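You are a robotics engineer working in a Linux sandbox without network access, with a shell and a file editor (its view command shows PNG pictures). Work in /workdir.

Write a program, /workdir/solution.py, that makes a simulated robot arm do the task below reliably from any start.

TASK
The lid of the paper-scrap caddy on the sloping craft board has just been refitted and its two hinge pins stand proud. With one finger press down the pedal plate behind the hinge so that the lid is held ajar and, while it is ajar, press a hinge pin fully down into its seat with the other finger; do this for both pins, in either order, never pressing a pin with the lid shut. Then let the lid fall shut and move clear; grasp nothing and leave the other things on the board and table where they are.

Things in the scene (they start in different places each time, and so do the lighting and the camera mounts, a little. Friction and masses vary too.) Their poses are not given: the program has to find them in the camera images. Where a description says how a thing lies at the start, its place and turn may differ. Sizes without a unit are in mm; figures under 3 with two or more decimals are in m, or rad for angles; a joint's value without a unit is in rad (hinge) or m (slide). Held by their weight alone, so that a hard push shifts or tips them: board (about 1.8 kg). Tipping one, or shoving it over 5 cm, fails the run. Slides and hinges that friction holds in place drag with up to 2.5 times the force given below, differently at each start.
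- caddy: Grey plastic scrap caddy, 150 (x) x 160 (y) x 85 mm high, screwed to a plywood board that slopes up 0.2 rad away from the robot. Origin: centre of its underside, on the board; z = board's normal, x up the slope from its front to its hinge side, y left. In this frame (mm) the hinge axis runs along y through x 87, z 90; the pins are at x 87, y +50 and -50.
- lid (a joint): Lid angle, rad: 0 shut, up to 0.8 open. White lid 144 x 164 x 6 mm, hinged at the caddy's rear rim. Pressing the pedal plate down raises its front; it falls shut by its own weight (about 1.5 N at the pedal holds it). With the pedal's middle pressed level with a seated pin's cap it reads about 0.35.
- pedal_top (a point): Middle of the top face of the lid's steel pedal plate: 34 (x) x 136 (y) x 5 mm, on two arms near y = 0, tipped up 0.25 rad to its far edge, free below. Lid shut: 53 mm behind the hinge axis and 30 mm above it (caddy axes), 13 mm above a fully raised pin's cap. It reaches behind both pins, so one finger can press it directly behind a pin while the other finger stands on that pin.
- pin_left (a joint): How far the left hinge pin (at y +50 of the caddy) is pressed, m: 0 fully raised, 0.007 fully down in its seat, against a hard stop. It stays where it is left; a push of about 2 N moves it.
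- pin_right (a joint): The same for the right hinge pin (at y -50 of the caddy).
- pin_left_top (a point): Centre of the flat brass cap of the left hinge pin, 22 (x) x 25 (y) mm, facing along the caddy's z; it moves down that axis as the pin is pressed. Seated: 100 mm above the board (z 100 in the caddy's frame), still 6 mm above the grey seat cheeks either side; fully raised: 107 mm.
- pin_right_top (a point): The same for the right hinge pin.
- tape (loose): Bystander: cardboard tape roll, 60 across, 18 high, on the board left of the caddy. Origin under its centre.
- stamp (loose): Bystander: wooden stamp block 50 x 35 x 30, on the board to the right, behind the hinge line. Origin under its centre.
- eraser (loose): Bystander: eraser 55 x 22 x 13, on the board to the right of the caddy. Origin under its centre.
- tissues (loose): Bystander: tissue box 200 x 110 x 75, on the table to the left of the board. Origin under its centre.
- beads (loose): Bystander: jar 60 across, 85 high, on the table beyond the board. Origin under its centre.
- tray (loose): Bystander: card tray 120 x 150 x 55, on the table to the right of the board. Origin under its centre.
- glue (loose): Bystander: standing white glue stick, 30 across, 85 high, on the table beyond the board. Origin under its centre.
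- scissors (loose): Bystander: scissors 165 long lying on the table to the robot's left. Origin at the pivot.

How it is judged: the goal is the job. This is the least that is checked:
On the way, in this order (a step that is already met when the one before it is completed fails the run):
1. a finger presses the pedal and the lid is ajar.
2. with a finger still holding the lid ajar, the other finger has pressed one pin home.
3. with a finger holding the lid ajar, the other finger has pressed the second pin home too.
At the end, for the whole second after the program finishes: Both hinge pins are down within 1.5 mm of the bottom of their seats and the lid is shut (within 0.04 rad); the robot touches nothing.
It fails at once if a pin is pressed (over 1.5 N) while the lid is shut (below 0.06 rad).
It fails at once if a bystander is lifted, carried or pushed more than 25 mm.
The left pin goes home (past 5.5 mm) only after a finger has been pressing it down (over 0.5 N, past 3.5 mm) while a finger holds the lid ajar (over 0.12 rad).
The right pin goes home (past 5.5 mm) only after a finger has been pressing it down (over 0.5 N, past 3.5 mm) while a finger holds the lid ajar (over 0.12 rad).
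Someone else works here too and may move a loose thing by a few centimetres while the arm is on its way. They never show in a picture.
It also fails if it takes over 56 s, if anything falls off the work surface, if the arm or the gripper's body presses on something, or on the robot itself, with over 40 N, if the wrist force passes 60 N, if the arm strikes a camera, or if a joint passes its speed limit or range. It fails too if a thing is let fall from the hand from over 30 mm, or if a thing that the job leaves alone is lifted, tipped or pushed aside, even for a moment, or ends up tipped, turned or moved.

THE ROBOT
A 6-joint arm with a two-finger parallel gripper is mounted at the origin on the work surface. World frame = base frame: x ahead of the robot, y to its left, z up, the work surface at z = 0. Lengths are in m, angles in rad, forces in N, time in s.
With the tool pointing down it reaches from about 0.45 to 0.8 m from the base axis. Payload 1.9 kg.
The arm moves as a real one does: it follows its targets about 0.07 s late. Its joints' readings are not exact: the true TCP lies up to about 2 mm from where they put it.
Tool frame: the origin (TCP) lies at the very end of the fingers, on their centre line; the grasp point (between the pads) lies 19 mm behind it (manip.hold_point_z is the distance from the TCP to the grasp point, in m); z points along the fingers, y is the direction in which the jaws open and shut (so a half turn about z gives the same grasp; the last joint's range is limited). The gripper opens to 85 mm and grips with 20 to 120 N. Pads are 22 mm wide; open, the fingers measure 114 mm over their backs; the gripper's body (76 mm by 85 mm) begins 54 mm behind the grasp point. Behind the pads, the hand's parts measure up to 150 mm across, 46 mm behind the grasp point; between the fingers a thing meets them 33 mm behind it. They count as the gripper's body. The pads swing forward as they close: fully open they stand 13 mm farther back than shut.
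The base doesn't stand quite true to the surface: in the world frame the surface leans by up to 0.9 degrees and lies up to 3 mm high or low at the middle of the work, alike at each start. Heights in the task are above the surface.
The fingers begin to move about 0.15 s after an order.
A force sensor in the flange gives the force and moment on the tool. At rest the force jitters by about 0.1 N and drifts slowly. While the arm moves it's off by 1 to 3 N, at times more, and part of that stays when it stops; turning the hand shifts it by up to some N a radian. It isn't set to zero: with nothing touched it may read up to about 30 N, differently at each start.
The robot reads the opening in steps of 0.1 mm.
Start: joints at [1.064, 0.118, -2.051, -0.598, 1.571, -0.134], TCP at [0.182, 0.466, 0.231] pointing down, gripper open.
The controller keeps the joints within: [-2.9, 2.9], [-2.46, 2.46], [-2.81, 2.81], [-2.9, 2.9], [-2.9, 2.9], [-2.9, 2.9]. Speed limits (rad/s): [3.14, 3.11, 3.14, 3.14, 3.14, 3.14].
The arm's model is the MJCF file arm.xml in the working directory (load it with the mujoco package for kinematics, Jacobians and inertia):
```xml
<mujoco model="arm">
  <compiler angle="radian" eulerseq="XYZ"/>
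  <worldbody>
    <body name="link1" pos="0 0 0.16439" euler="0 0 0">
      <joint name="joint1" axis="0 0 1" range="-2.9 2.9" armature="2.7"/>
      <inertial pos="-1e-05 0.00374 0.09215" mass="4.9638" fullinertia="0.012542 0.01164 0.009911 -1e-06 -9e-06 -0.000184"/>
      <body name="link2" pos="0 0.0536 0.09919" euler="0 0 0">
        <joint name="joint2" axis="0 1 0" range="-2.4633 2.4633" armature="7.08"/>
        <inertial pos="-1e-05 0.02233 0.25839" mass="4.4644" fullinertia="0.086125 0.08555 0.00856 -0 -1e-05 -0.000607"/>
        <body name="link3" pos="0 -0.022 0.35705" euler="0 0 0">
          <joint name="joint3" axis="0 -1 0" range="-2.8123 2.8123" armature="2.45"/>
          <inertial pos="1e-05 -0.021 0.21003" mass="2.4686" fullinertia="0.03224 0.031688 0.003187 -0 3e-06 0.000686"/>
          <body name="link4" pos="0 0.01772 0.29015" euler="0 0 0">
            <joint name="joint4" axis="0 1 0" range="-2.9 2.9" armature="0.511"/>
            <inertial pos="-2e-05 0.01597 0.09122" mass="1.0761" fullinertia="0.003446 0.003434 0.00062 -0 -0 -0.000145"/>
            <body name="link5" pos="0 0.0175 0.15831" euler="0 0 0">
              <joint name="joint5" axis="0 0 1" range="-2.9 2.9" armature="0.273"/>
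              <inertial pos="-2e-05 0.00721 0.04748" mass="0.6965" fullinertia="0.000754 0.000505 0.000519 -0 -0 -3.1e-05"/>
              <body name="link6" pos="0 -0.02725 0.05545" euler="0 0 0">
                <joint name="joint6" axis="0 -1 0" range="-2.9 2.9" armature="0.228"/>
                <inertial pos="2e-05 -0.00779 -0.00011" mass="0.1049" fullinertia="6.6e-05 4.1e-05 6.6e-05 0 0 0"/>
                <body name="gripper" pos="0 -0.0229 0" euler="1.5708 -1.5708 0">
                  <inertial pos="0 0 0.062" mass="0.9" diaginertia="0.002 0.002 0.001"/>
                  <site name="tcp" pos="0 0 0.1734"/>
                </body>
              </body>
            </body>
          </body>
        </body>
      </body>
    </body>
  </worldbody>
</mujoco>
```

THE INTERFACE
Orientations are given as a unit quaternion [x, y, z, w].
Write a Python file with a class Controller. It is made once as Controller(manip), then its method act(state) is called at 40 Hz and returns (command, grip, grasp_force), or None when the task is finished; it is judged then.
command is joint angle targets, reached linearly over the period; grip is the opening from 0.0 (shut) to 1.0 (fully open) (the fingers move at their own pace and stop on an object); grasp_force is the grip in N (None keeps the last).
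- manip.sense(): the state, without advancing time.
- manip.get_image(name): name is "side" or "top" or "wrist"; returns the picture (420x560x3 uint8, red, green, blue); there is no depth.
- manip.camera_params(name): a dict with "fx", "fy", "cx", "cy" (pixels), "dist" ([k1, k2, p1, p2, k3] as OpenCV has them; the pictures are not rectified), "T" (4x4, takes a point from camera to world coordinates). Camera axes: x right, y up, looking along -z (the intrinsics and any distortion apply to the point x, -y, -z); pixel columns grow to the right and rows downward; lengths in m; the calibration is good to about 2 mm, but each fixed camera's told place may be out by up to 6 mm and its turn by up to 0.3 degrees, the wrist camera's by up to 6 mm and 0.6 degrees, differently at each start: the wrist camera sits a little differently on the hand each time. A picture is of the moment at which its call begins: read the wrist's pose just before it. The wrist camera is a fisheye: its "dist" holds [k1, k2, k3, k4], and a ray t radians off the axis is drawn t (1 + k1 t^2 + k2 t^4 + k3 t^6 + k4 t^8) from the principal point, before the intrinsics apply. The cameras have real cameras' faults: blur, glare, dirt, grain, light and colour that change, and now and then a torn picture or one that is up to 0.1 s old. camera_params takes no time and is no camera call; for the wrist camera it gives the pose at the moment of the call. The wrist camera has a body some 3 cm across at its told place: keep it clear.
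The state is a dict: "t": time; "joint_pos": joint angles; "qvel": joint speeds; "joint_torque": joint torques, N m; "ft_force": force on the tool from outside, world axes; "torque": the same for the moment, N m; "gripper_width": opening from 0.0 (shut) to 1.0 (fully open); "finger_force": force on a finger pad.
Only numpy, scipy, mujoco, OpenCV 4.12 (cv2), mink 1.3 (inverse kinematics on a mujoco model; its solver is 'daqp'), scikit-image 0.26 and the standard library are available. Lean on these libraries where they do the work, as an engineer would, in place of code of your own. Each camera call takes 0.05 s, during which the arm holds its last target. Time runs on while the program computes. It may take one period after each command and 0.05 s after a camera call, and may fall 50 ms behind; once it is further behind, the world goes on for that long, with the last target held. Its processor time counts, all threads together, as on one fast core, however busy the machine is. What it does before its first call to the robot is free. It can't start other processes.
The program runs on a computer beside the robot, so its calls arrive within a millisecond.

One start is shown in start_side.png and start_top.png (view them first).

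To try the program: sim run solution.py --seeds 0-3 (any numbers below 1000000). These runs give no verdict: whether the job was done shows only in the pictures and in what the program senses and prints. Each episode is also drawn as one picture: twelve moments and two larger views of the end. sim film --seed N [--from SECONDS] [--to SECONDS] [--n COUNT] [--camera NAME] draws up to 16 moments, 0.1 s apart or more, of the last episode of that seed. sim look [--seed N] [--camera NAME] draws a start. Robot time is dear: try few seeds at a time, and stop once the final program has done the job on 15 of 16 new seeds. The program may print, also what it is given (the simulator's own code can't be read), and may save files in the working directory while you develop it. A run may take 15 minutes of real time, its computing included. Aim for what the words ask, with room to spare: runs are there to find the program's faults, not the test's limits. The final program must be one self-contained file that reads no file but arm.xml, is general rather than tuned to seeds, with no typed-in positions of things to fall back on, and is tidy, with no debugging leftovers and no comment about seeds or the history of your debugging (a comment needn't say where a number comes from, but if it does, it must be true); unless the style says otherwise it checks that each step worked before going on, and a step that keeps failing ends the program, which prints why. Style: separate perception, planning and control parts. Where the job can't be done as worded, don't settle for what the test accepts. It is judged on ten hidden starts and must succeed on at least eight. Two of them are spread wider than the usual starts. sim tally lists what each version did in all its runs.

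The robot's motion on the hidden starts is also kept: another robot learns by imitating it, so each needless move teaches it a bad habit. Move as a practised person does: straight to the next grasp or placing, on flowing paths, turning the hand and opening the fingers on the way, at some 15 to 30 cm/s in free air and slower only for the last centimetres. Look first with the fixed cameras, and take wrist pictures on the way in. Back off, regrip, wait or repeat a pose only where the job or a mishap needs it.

View /workdir/start_side.png

View /workdir/start_top.png

```bash
cd /workdir; ls -la; cat arm.xml | head -5; sim --help; nproc
```

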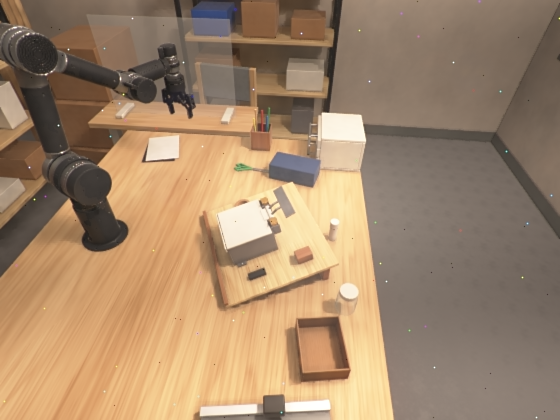

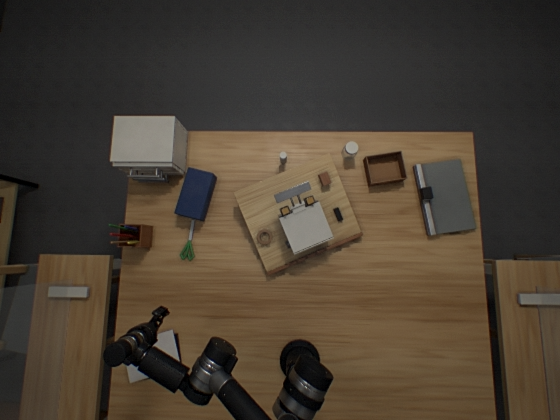

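```text
total 532
drwxr-xr-x  3 agent agent   4096 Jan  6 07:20 .
drwxr-xr-x 23 root  root    4096 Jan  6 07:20 ..
-rw-r--r--  1 agent agent   2075 Jan  1  1970 arm.xml
drwxr-xr-x  2 agent agent   4096 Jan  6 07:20 pics
-rw-r--r--  1 agent agent 247859 Jan  1  1970 start_side.png
-rw-r--r--  1 agent agent 275529 Jan  1  1970 start_top.png
<mujoco model="arm">
  <compiler angle="radian" eulerseq="XYZ"/>
  <worldbody>
    <body name="link1" pos="0 0 0.16439" euler="0 0 0">
      <joint name="joint1" axis="0 0 1" range="-2.9 2.9" armature="2.7"/>
usage: sim [-h] {run,look,film,tally} ...

positional arguments:
  {run,look,film,tally}

options:
  -h, --help            show this help message and exit
4
```

```bash
cd /workdir; sim run --help; sim look --help; sim film --help; ls pics; python -c "
import cv2
for n,(x,y) in dict(side=(270,240),top=(300,215)).items():
    im=cv2.imread(f'start_{n}.png'); c=im[y-80:y+80,x-80:x+80]; cv2.imwrite(f'/tmp/{n}.png',cv2.resize(c,None,fx=5,fy=5,interpolation=cv2.INTER_CUBIC))
a=cv2.hconcat([cv2.imread('/tmp/side.png'),cv2.imread('/tmp/top.png')]);cv2.imwrite('/tmp/a.png',a)"
```

View /tmp/a.png

```text
usage: sim run [-h] [--seeds SEEDS] [--film] program

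positional arguments:
  program

options:
  -h, --help     show this help message and exit
  --seeds SEEDS
  --film
usage: sim look [-h] [--seed SEED] [--camera CAMERA]

options:
  -h, --help       show this help message and exit
  --seed SEED
  --camera CAMERA
usage: sim film [-h] [--seed SEED] [--from START] [--to STOP] [--n N]
                [--camera CAMERA]

options:
  -h, --help       show this help message and exit
  --seed SEED
  --from START
  --to STOP
  --n N
  --camera CAMERA
```

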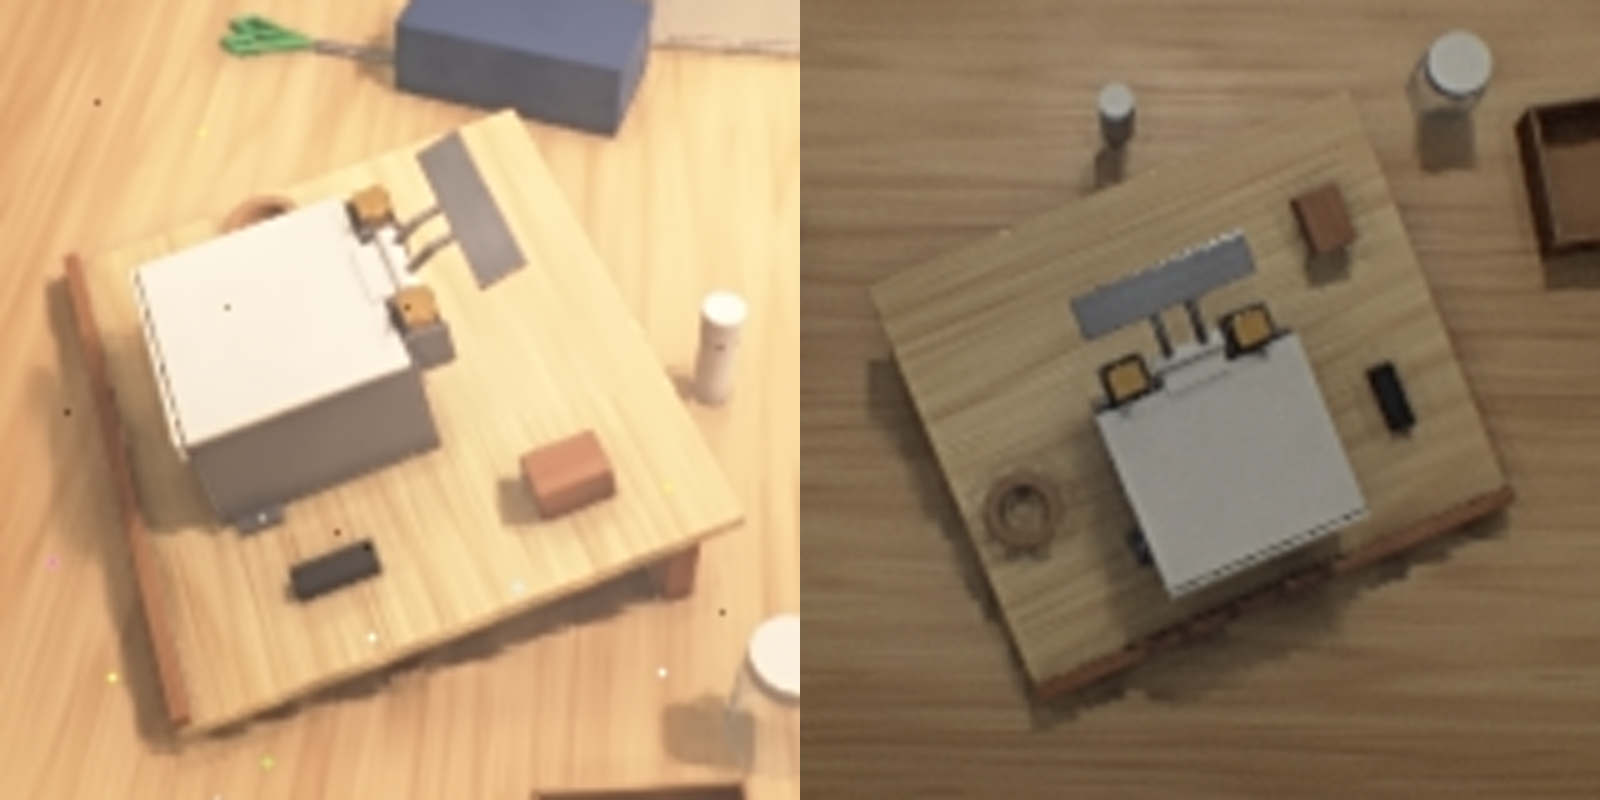

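```bash
cd /workdir; mkdir -p dev data; cat > dev/cap.py <<'E'
import numpy as np, pickle, time, os
class Controller:
    def __init__(s,m): s.m=m
    def act(s,st):
        d={'st':st}
        for n in ['top','side','wrist']:
            d[n]=(s.m.camera_params(n),s.m.get_image(n))
        k=len(os.listdir('/workdir/data'))
        pickle.dump(d,open(f'/workdir/data/s{time.time_ns()}.pkl','wb'))
        np.set_printoptions(precision=4,suppress=True)
        if k==0:
            print(st,[a for a in dir(s.m) if a[0]!='_'],s.m.hold_point_z)
            for n in ['top','side','wrist']: print(n,d[n][0])
        return None
E
time sim run dev/cap.py --seeds 0-7; ls data pics
```

```text
seed 0: ran (1.45 s)
  peaks (forces smoothed over 0.04 s; joint_speed as a share of its limit): {'wrist_N': 0.02, 'joint_speed': 0.0}
  printed:
    {'t': 0.0, 'joint_pos': array([ 1.064 ,  0.1182, -2.0514, -0.5976,  1.5708, -0.134 ]), 'qvel': array([ 0.0012, -0.0008, -0.002 , -0.0011, -0.0022,  0.0002]), 'joint_torque': array([ -0.1909, -24.8637,  15.2278,  -4.421 ,  -0.0131,   0.0073]), 'ft_force': array([  7.2486,  13.8161, -23.1345]), 'torque': array([ 0.3348, -0.4217, -0.1463]), 'finger_force': 0.0, 'gripper_width': 0.9998360655737705} ['IKError', 'camera_params', 'get_image', 'hold_point_z', 'sense'] 0.0187
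    top {'fx': 303.6075, 'fy': 303.6075, 'cx': 281.7341666666667, 'cy': 205.93, 'dist': array([0., 0., 0., 0., 0.]), 'T': array([[-0.0073,  0.9893, -0.146 ,  0.4471],
           [-0.9999, -0.006 ,  0.0088,  0.0648],
           [ 0.0078,  0.1461,  0.9892,  1.2637],
           [ 0.    ,  0.    ,  0.    ,  1.    ]])}
    side {'fx': 343.5075, 'fy': 343.02625, 'cx': 278.00375, 'cy': 209.66625, 'dist': array([-0.0553,  0.0612, -0.0003,  0.0012, -0.0208]), 'T': array([[ 0.9929, -0.0725,  0.0943,  0.7219],
           [ 0.1188,  0.6402, -0.759 , -0.8058],
           [-0.0053,  0.7648,  0.6443,  0.8667],
           [ 0.    ,  0.    ,  0.    ,  1.    ]])}
    wrist {'fx': 232.00187499999998, 'fy': 232.29062500000003, 'cx': 276.4025, 'cy': 208.84375, 'dist': array([-0.0184, -0.0012, -0.0013,  0.    ]), 'T': array([[ 0.9311,  0.3457,  0.1161,  0.1892],
           [-0.3647,  0.8833,  0.2945,  0.5491],
           [-0.0007, -0.3166,  0.9486,  0.3734],
           [ 0.    ,  0.    ,  0.    ,  1.    ]])}
seed 1: ran (1.45 s)
  peaks (forces smoothed over 0.04 s; joint_speed as a share of its limit): {'wrist_N': 0.02, 'joint_speed': 0.0}
seed 2: ran (1.45 s)
  peaks (forces smoothed over 0.04 s; joint_speed as a share of its limit): {'wrist_N': 0.02, 'joint_speed': 0.0}
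seed 3: ran (1.45 s)
  peaks (forces smoothed over 0.04 s; joint_speed as a share of its limit): {'wrist_N': 0.02, 'joint_speed': 0.0}
seed 4: ran (1.45 s)
  peaks (forces smoothed over 0.04 s; joint_speed as a share of its limit): {'wrist_N': 0.02, 'joint_speed': 0.0}
seed 5: ran (1.45 s)
  peaks (forces smoothed over 0.04 s; joint_speed as a share of its limit): {'wrist_N': 0.02, 'joint_speed': 0.0}
seed 6: ran (1.45 s)
  peaks (forces smoothed over 0.04 s; joint_speed as a share of its limit): {'wrist_N': 0.02, 'joint_speed': 0.0}
seed 7: ran (1.45 s)
  peaks (forces smoothed over 0.04 s; joint_speed as a share of its limit): {'wrist_N': 0.02, 'joint_speed': 0.0}
8 run
data:
s1799220095962409840.pkl
s1799220096111653257.pkl
s1799220096117458131.pkl
s1799220096161300712.pkl
s1799220100911372640.pkl
s1799220101053678252.pkl
s1799220101054301822.pkl
s1799220101085354184.pkl

pics:

real	0m10.394s
user	0m0.038s
sys	0m0.000s
```

```bash
cd /workdir; ls run pics/* 2>/dev/null; ls; cat > dev/mont.py <<'E'
import pickle,glob,cv2,numpy as np
np.set_printoptions(precision=3,suppress=True)
D=[pickle.load(open(f,'rb')) for f in sorted(glob.glob('data/s*.pkl'))]
for n in ['top','side']:
    ims=[d[n][1][:,:,::-1] for d in D]+[D[0]['wrist'][1][:,:,::-1]]
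    cv2.imwrite(f'/tmp/m_{n}.png',np.vstack([np.hstack(ims[i:i+3]) for i in (0,3,6)]))
for d in D: print(d['top'][0]['T'][:3,3],d['side'][0]['T'][:3,3],d['wrist'][0]['T'][:3,3],d['top'][0]['fx'],d['top'][0]['dist'])
E
python dev/mont.py
```

View /tmp/m_top.png

View /tmp/m_side.png

```text
arm.xml
data
dev
pics
start_side.png
start_top.png
[0.447 0.065 1.264] [ 0.722 -0.806  0.867] [0.189 0.549 0.373] 303.6075 [0. 0. 0. 0. 0.]
[0.454 0.076 1.291] [ 0.701 -0.782  0.867] [0.189 0.549 0.373] 303.6075 [0. 0. 0. 0. 0.]
[0.43  0.075 1.285] [ 0.722 -0.791  0.881] [0.189 0.549 0.373] 303.6075 [0. 0. 0. 0. 0.]
[0.441 0.092 1.29 ] [ 0.718 -0.787  0.903] [0.189 0.549 0.373] 303.6075 [0. 0. 0. 0. 0.]
[0.467 0.061 1.278] [ 0.722 -0.805  0.88 ] [0.189 0.549 0.373] 303.6075 [0. 0. 0. 0. 0.]
[0.431 0.062 1.288] [ 0.737 -0.818  0.896] [0.189 0.549 0.373] 303.6075 [0. 0. 0. 0. 0.]
[0.426 0.066 1.269] [ 0.704 -0.81   0.887] [0.189 0.549 0.373] 303.6075 [0. 0. 0. 0. 0.]
[0.44  0.087 1.276] [ 0.705 -0.795  0.887] [0.189 0.549 0.373] 303.6075 [0. 0. 0. 0. 0.]
```

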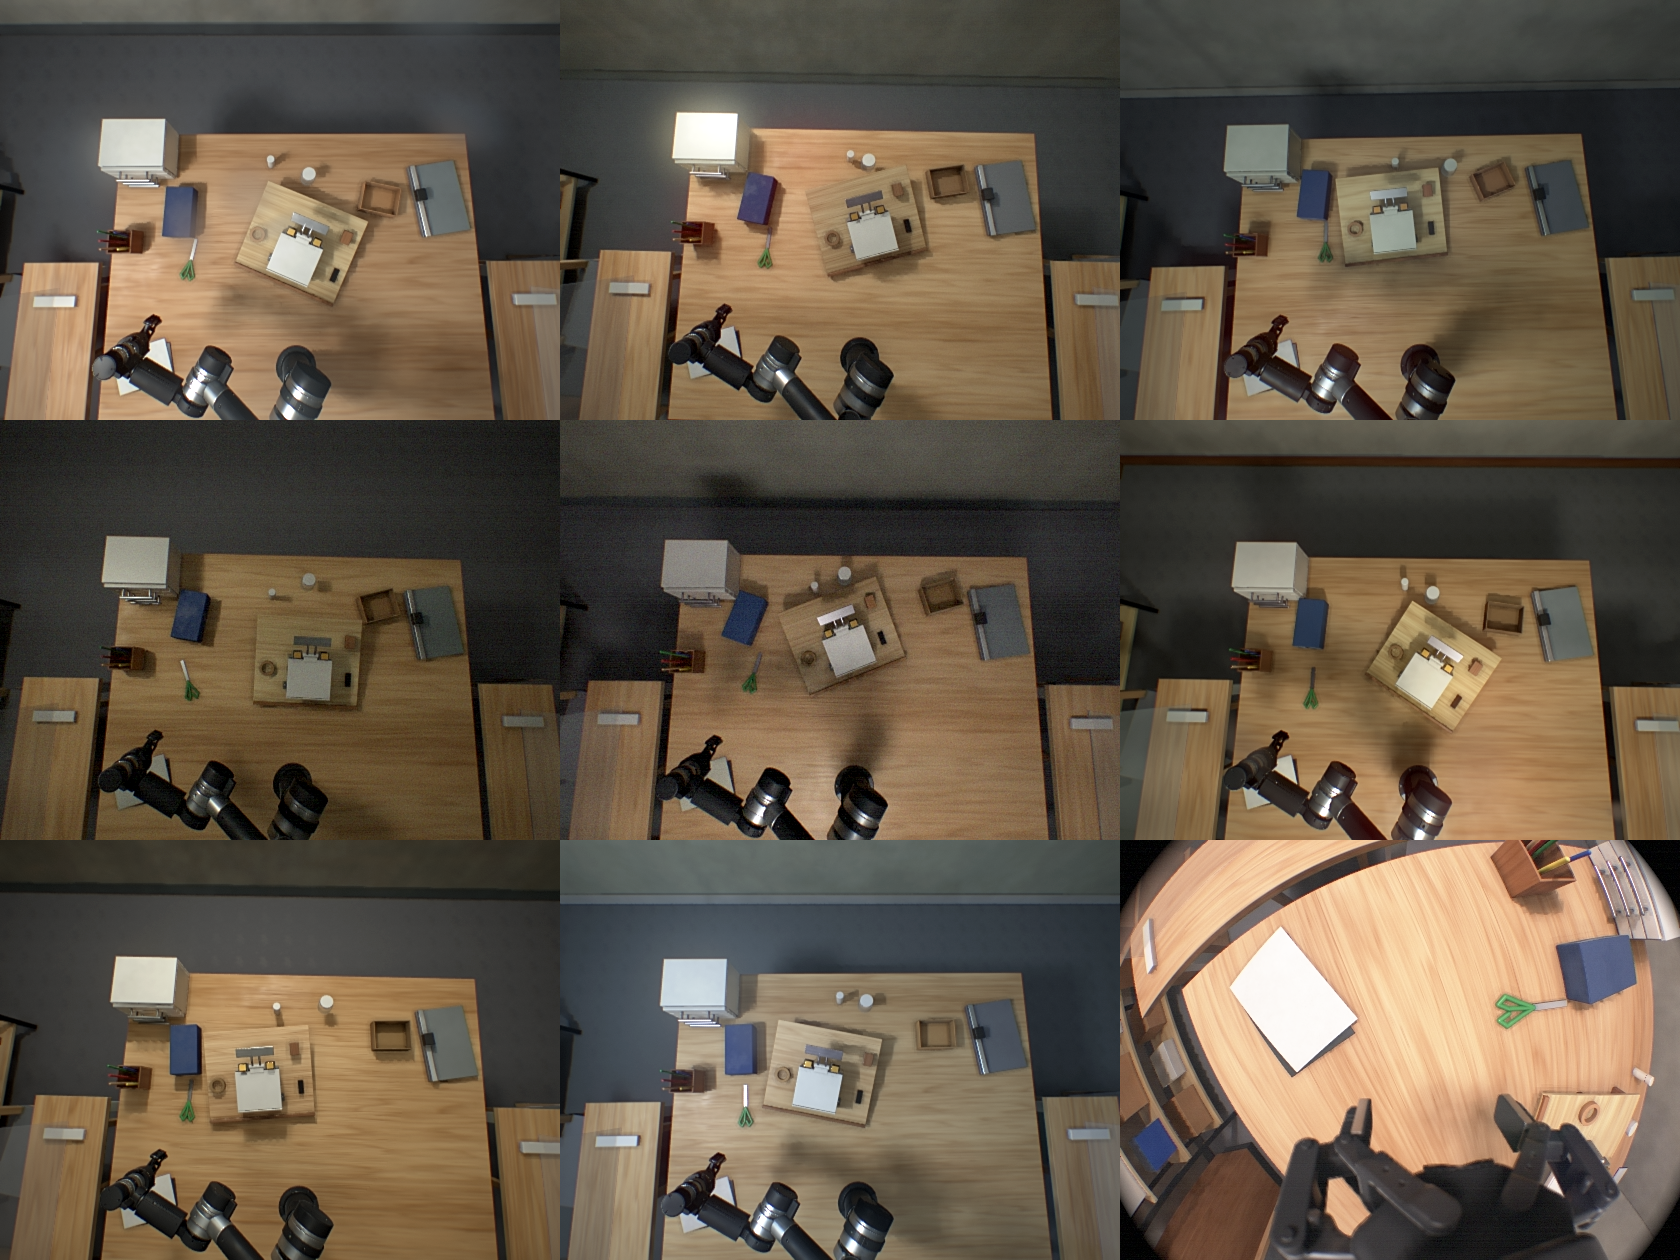

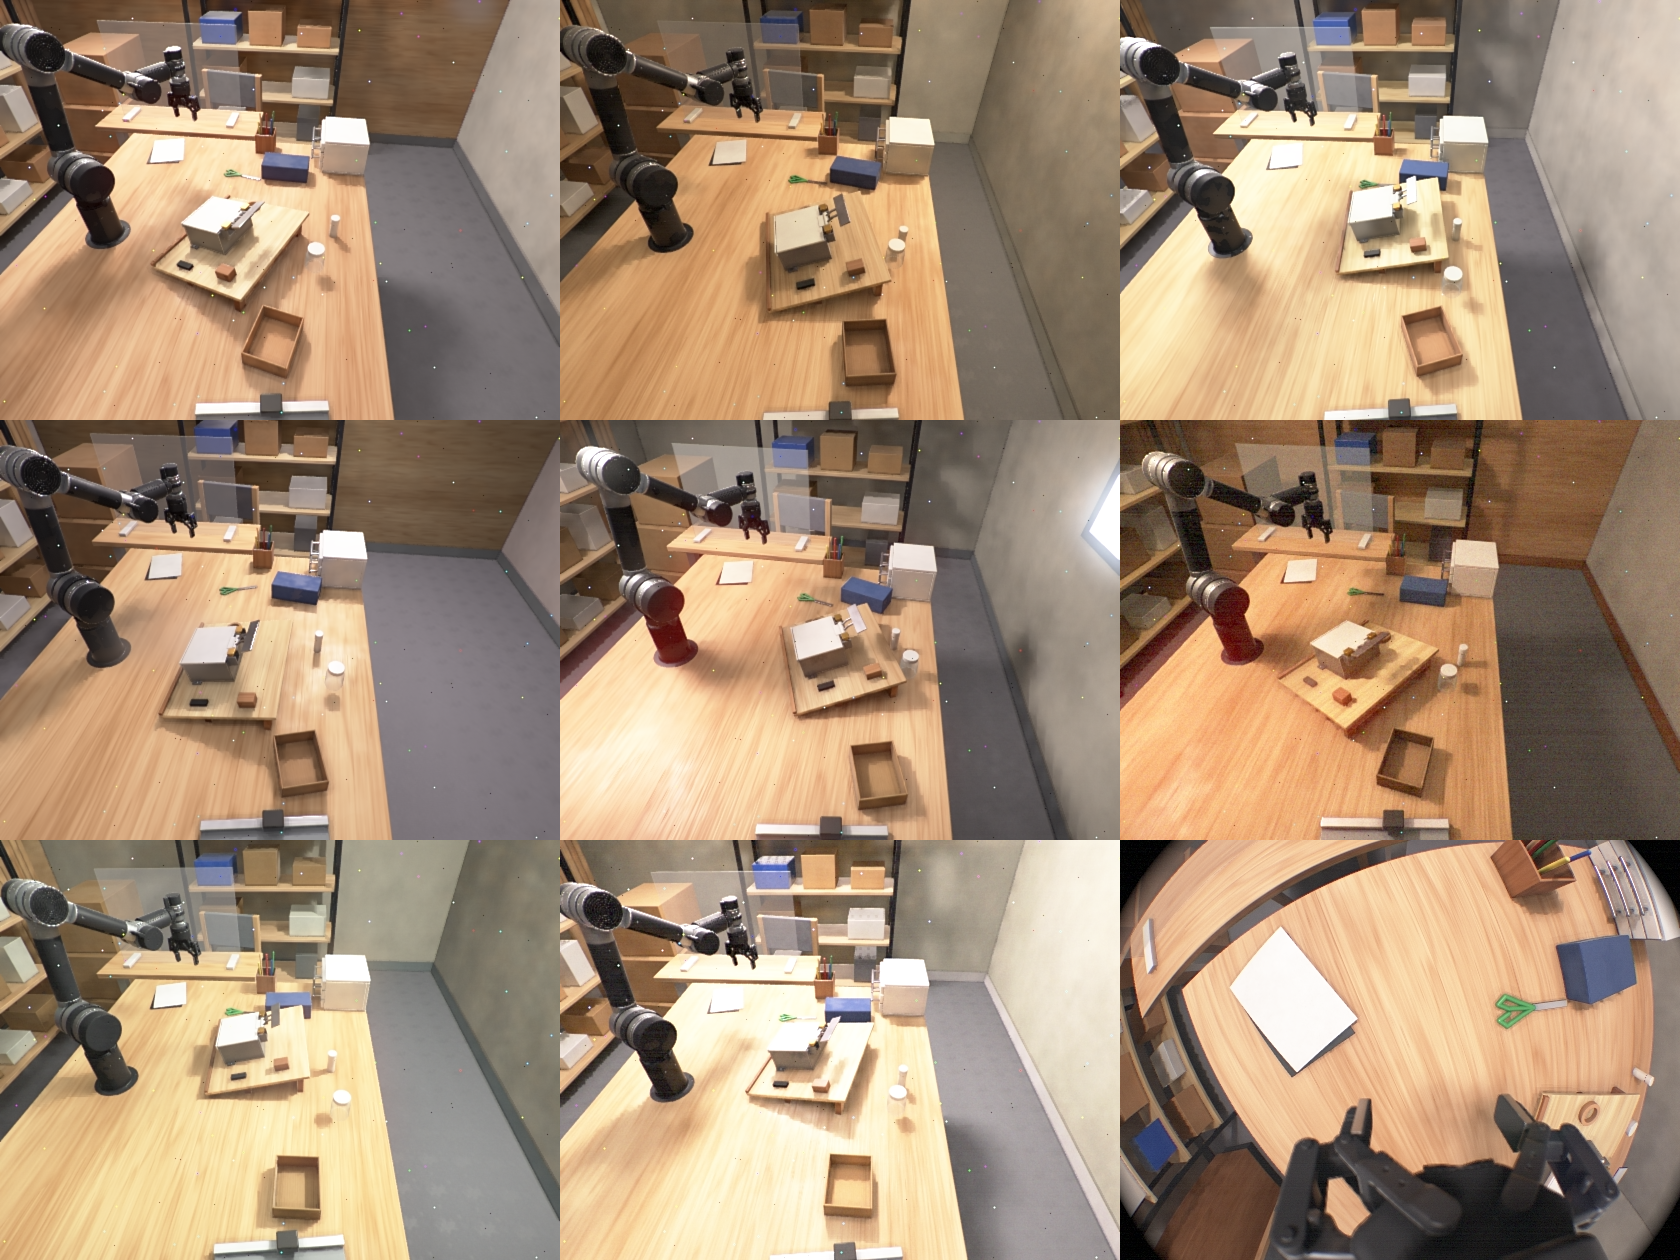

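```bash
cd /workdir; cat > dev/common.py <<'E'
import numpy as np, cv2, mujoco
from scipy.spatial.transform import Rotation as Rot
SLOPE=0.2
def caddy_R(yaw): return Rot.from_euler('ZY',[yaw,-SLOPE]).as_matrix()
def project(cam,P,fish=False):
    T=cam['T']; p=(P-T[:3,3])@T[:3,:3]*[1,-1,-1]; d=cam['dist']
    if fish:
        r=np.hypot(p[...,0],p[...,1])+1e-12; t=np.arctan2(r,p[...,2]); t2=t*t
        s=t*(1+t2*(d[0]+t2*(d[1]+t2*(d[2]+t2*d[3]))))/r; x=p[...,0]*s;y=p[...,1]*s
    else:
        a=p[...,0]/p[...,2];b=p[...,1]/p[...,2];r2=a*a+b*b;k=1+r2*(d[0]+r2*(d[1]+r2*d[4]))
        x=a*k+2*d[2]*a*b+d[3]*(r2+2*a*a);y=b*k+d[2]*(r2+2*b*b)+2*d[3]*a*b
    return np.stack([cam['fx']*x+cam['cx'],cam['fy']*y+cam['cy']],-1)
def rect(x0,x1,y0,y1,z): return np.array([[x0,y0,z],[x1,y0,z],[x1,y1,z],[x0,y1,z]])*1e-3
LID=rect(-75,69,-82,82,91)
PED=rect(-17,17,-68,68,0)@Rot.from_euler('y',-.25).as_matrix().T+[.14,0,.12]
CAPS=[rect(76,98,y-12.5,y+12.5,107) for y in(50,-50)]
def coarse(cam,img,z=0.15):
    c=0.004
    xs=np.arange(0.15,1.05,c);ys=np.arange(-.6,.6,c)
    G=np.stack([*np.meshgrid(xs,ys),np.full((len(ys),len(xs)),z)],-1)
    uv=project(cam,G).astype(np.float32)
    im=cv2.remap(cv2.GaussianBlur(img,(0,0),.7),uv[...,0],uv[...,1],cv2.INTER_LINEAR).astype(np.float32)
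    f=np.dstack([np.log((im[...,2]+10)/(im[...,0]+10)),0.5*np.log(im[...,2]+10)])
    res=[]
    for yaw in np.radians(np.arange(-80,81,5)):
        R=caddy_R(yaw); t=np.zeros((81,81,2),np.float32)
        for poly,v in [(LID,(1,1)),(PED,(1,.5))]:
            p=((poly-[.03,0,.091])@R.T)[:,:2]/c+40
            cv2.fillConvexPoly(t,np.round(p*16).astype(np.int32),v,shift=4)
        s=cv2.matchTemplate(f,t,cv2.TM_CCOEFF_NORMED); _,m,_,l=cv2.minMaxLoc(s)
        res.append((m,yaw,np.array([xs[l[0]+40],ys[l[1]+40],z])-R@[.03,0,.091]))
    return max(res,key=lambda r:r[0])
class Arm:
    def __init__(s):
        s.m=mujoco.MjModel.from_xml_path('/workdir/arm.xml');s.d=mujoco.MjData(s.m)
    def fk(s,q):
        s.d.qpos[:]=q;mujoco.mj_kinematics(s.m,s.d);return s.d.site_xpos[0].copy(),s.d.site_xmat[0].reshape(3,3).copy()
    def ik(s,p,R,q):
        q=np.array(q);J=np.zeros((6,6))
        for i in range(50):
            a,B=s.fk(q);mujoco.mj_comPos(s.m,s.d);mujoco.mj_jacSite(s.m,s.d,J[:3],J[3:],0)
            e=np.r_[p-a,Rot.from_matrix(R@B.T).as_rotvec()]
            if np.abs(e).max()<1e-6:break
            dq=np.linalg.solve(J.T@J+1e-5*np.eye(6),J.T@e);q+=dq*min(1,.3/np.abs(dq).max())
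        return q
E
cat > dev/t1.py <<'E'
import sys;sys.path.insert(0,'dev')
from common import *
import pickle,glob,time
np.set_printoptions(precision=4,suppress=True)
D=[pickle.load(open(f,'rb')) for f in sorted(glob.glob('data/s*.pkl'))]
A=Arm();out=[]
for d in D:
    t=time.time();s,yaw,p=coarse(*d['top']);print(s,yaw,p,time.time()-t)
    p0,R0=A.fk(d['st']['joint_pos']);T=d['wrist'][0]['T']
    R=caddy_R(yaw)
    Rt=R@np.array([[0,1,0],[1,0,0],[0,0,-1]])
    if Rt[:,1]@R0[:,1]<0: Rt=Rt*[-1,-1,1]
    print('   ',[A.ik(p+R@[.116,y,.1],Rt,d['st']['joint_pos']) for y in(.05,-.05)])
    row=[]
    for n in['top','side']:
        c,im=d[n];u=project(c,p+R@[.04,0,.09]).astype(int)
        v=cv2.resize(im[u[1]-50:u[1]+50,u[0]-50:u[0]+50,::-1],None,fx=4,fy=4,interpolation=cv2.INTER_CUBIC)
        for poly in [LID,PED]+CAPS:
            cv2.polylines(v,[((project(c,poly@R.T+p)-u+50.5)*4).astype(np.int32)],True,(0,255,0))
        row.append(v)
    out.append(np.hstack(row))
cv2.imwrite('/tmp/a.png',np.vstack([np.hstack(out[i:i+2]) for i in range(0,8,2)]))
print(R0,R0.T@(T[:3,3]-p0),R0.T@T[:3,:3])
E
python dev/t1.py
```

View /tmp/a.png

```text
0.7962108254432678 -0.4363323129985824 [0.4397 0.0048 0.0549] 0.17405080795288086
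    [array([-0.0746,  0.3734, -2.1766, -1.1666,  1.5004, -1.2157]), array([-0.2752,  0.3058, -2.3103, -1.2428,  1.5389, -1.4128])]
0.7581251859664917 0.2617993877991494 [ 0.5071 -0.0309  0.0549] 0.1565089225769043
    [array([-0.0679,  0.4441, -2.0491, -1.1119,  1.6352, -1.8943]), array([-0.2337,  0.4927, -1.9424, -1.0408,  1.6654, -2.0579])]
0.7689438462257385 0.08726646259971647 [0.5387 0.107  0.0549] 0.16849756240844727
    [array([ 0.1588,  0.5719, -1.8141, -1.0147,  1.5566, -1.5007]), array([-0.009 ,  0.552 , -1.8528, -1.0331,  1.5899, -1.6651])]
0.7468923330307007 -0.08726646259971647 [ 0.4427 -0.047   0.0549] 0.17076969146728516
    [array([-0.1381,  0.3624, -2.2128, -1.2042,  1.5809, -1.6206]), array([-0.3391,  0.3615, -2.2066, -1.1912,  1.6203, -1.8178])]
0.7866008877754211 0.3490658503988659 [0.5474 0.0361 0.0549] 0.16127586364746094
    [array([ 0.0573,  0.528 , -1.8916, -1.0406,  1.628 , -1.8571]), array([-0.0997,  0.5732, -1.7919, -0.9749,  1.6571, -2.0118])]
0.7822151780128479 -0.6108652381980153 [ 0.4287 -0.0215  0.0549] 0.16916203498840332
    [array([-0.1524,  0.3518, -2.2053, -1.1662,  1.4828, -1.1203]), array([-0.3524,  0.2684, -2.3684, -1.2595,  1.52  , -1.3173])]
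0.7414780855178833 0.08726646259971647 [0.4627 0.163  0.0549] 0.15985631942749023
    [array([ 0.2829,  0.4661, -2.0155, -1.1071,  1.5322, -1.379 ]), array([ 0.0973,  0.4254, -2.0969, -1.1515,  1.5688, -1.561 ])]
0.7948276400566101 -0.17453292519943295 [0.4628 0.15   0.0549] 0.15541815757751465
    [array([ 0.2304,  0.4628, -2.0077, -1.0839,  1.4925, -1.1732]), array([ 0.0502,  0.3875, -2.161 , -1.1728,  1.5265, -1.3504])]
[[ 0.3642  0.9313 -0.0006]
 [ 0.9313 -0.3642 -0.0011]
 [-0.0012 -0.0002 -1.    ]] [ 0.0804 -0.0238 -0.1427] [[-0.0005  0.9489  0.3154]
 [ 1.      0.0004  0.0007]
 [ 0.0005  0.3154 -0.9489]]
```

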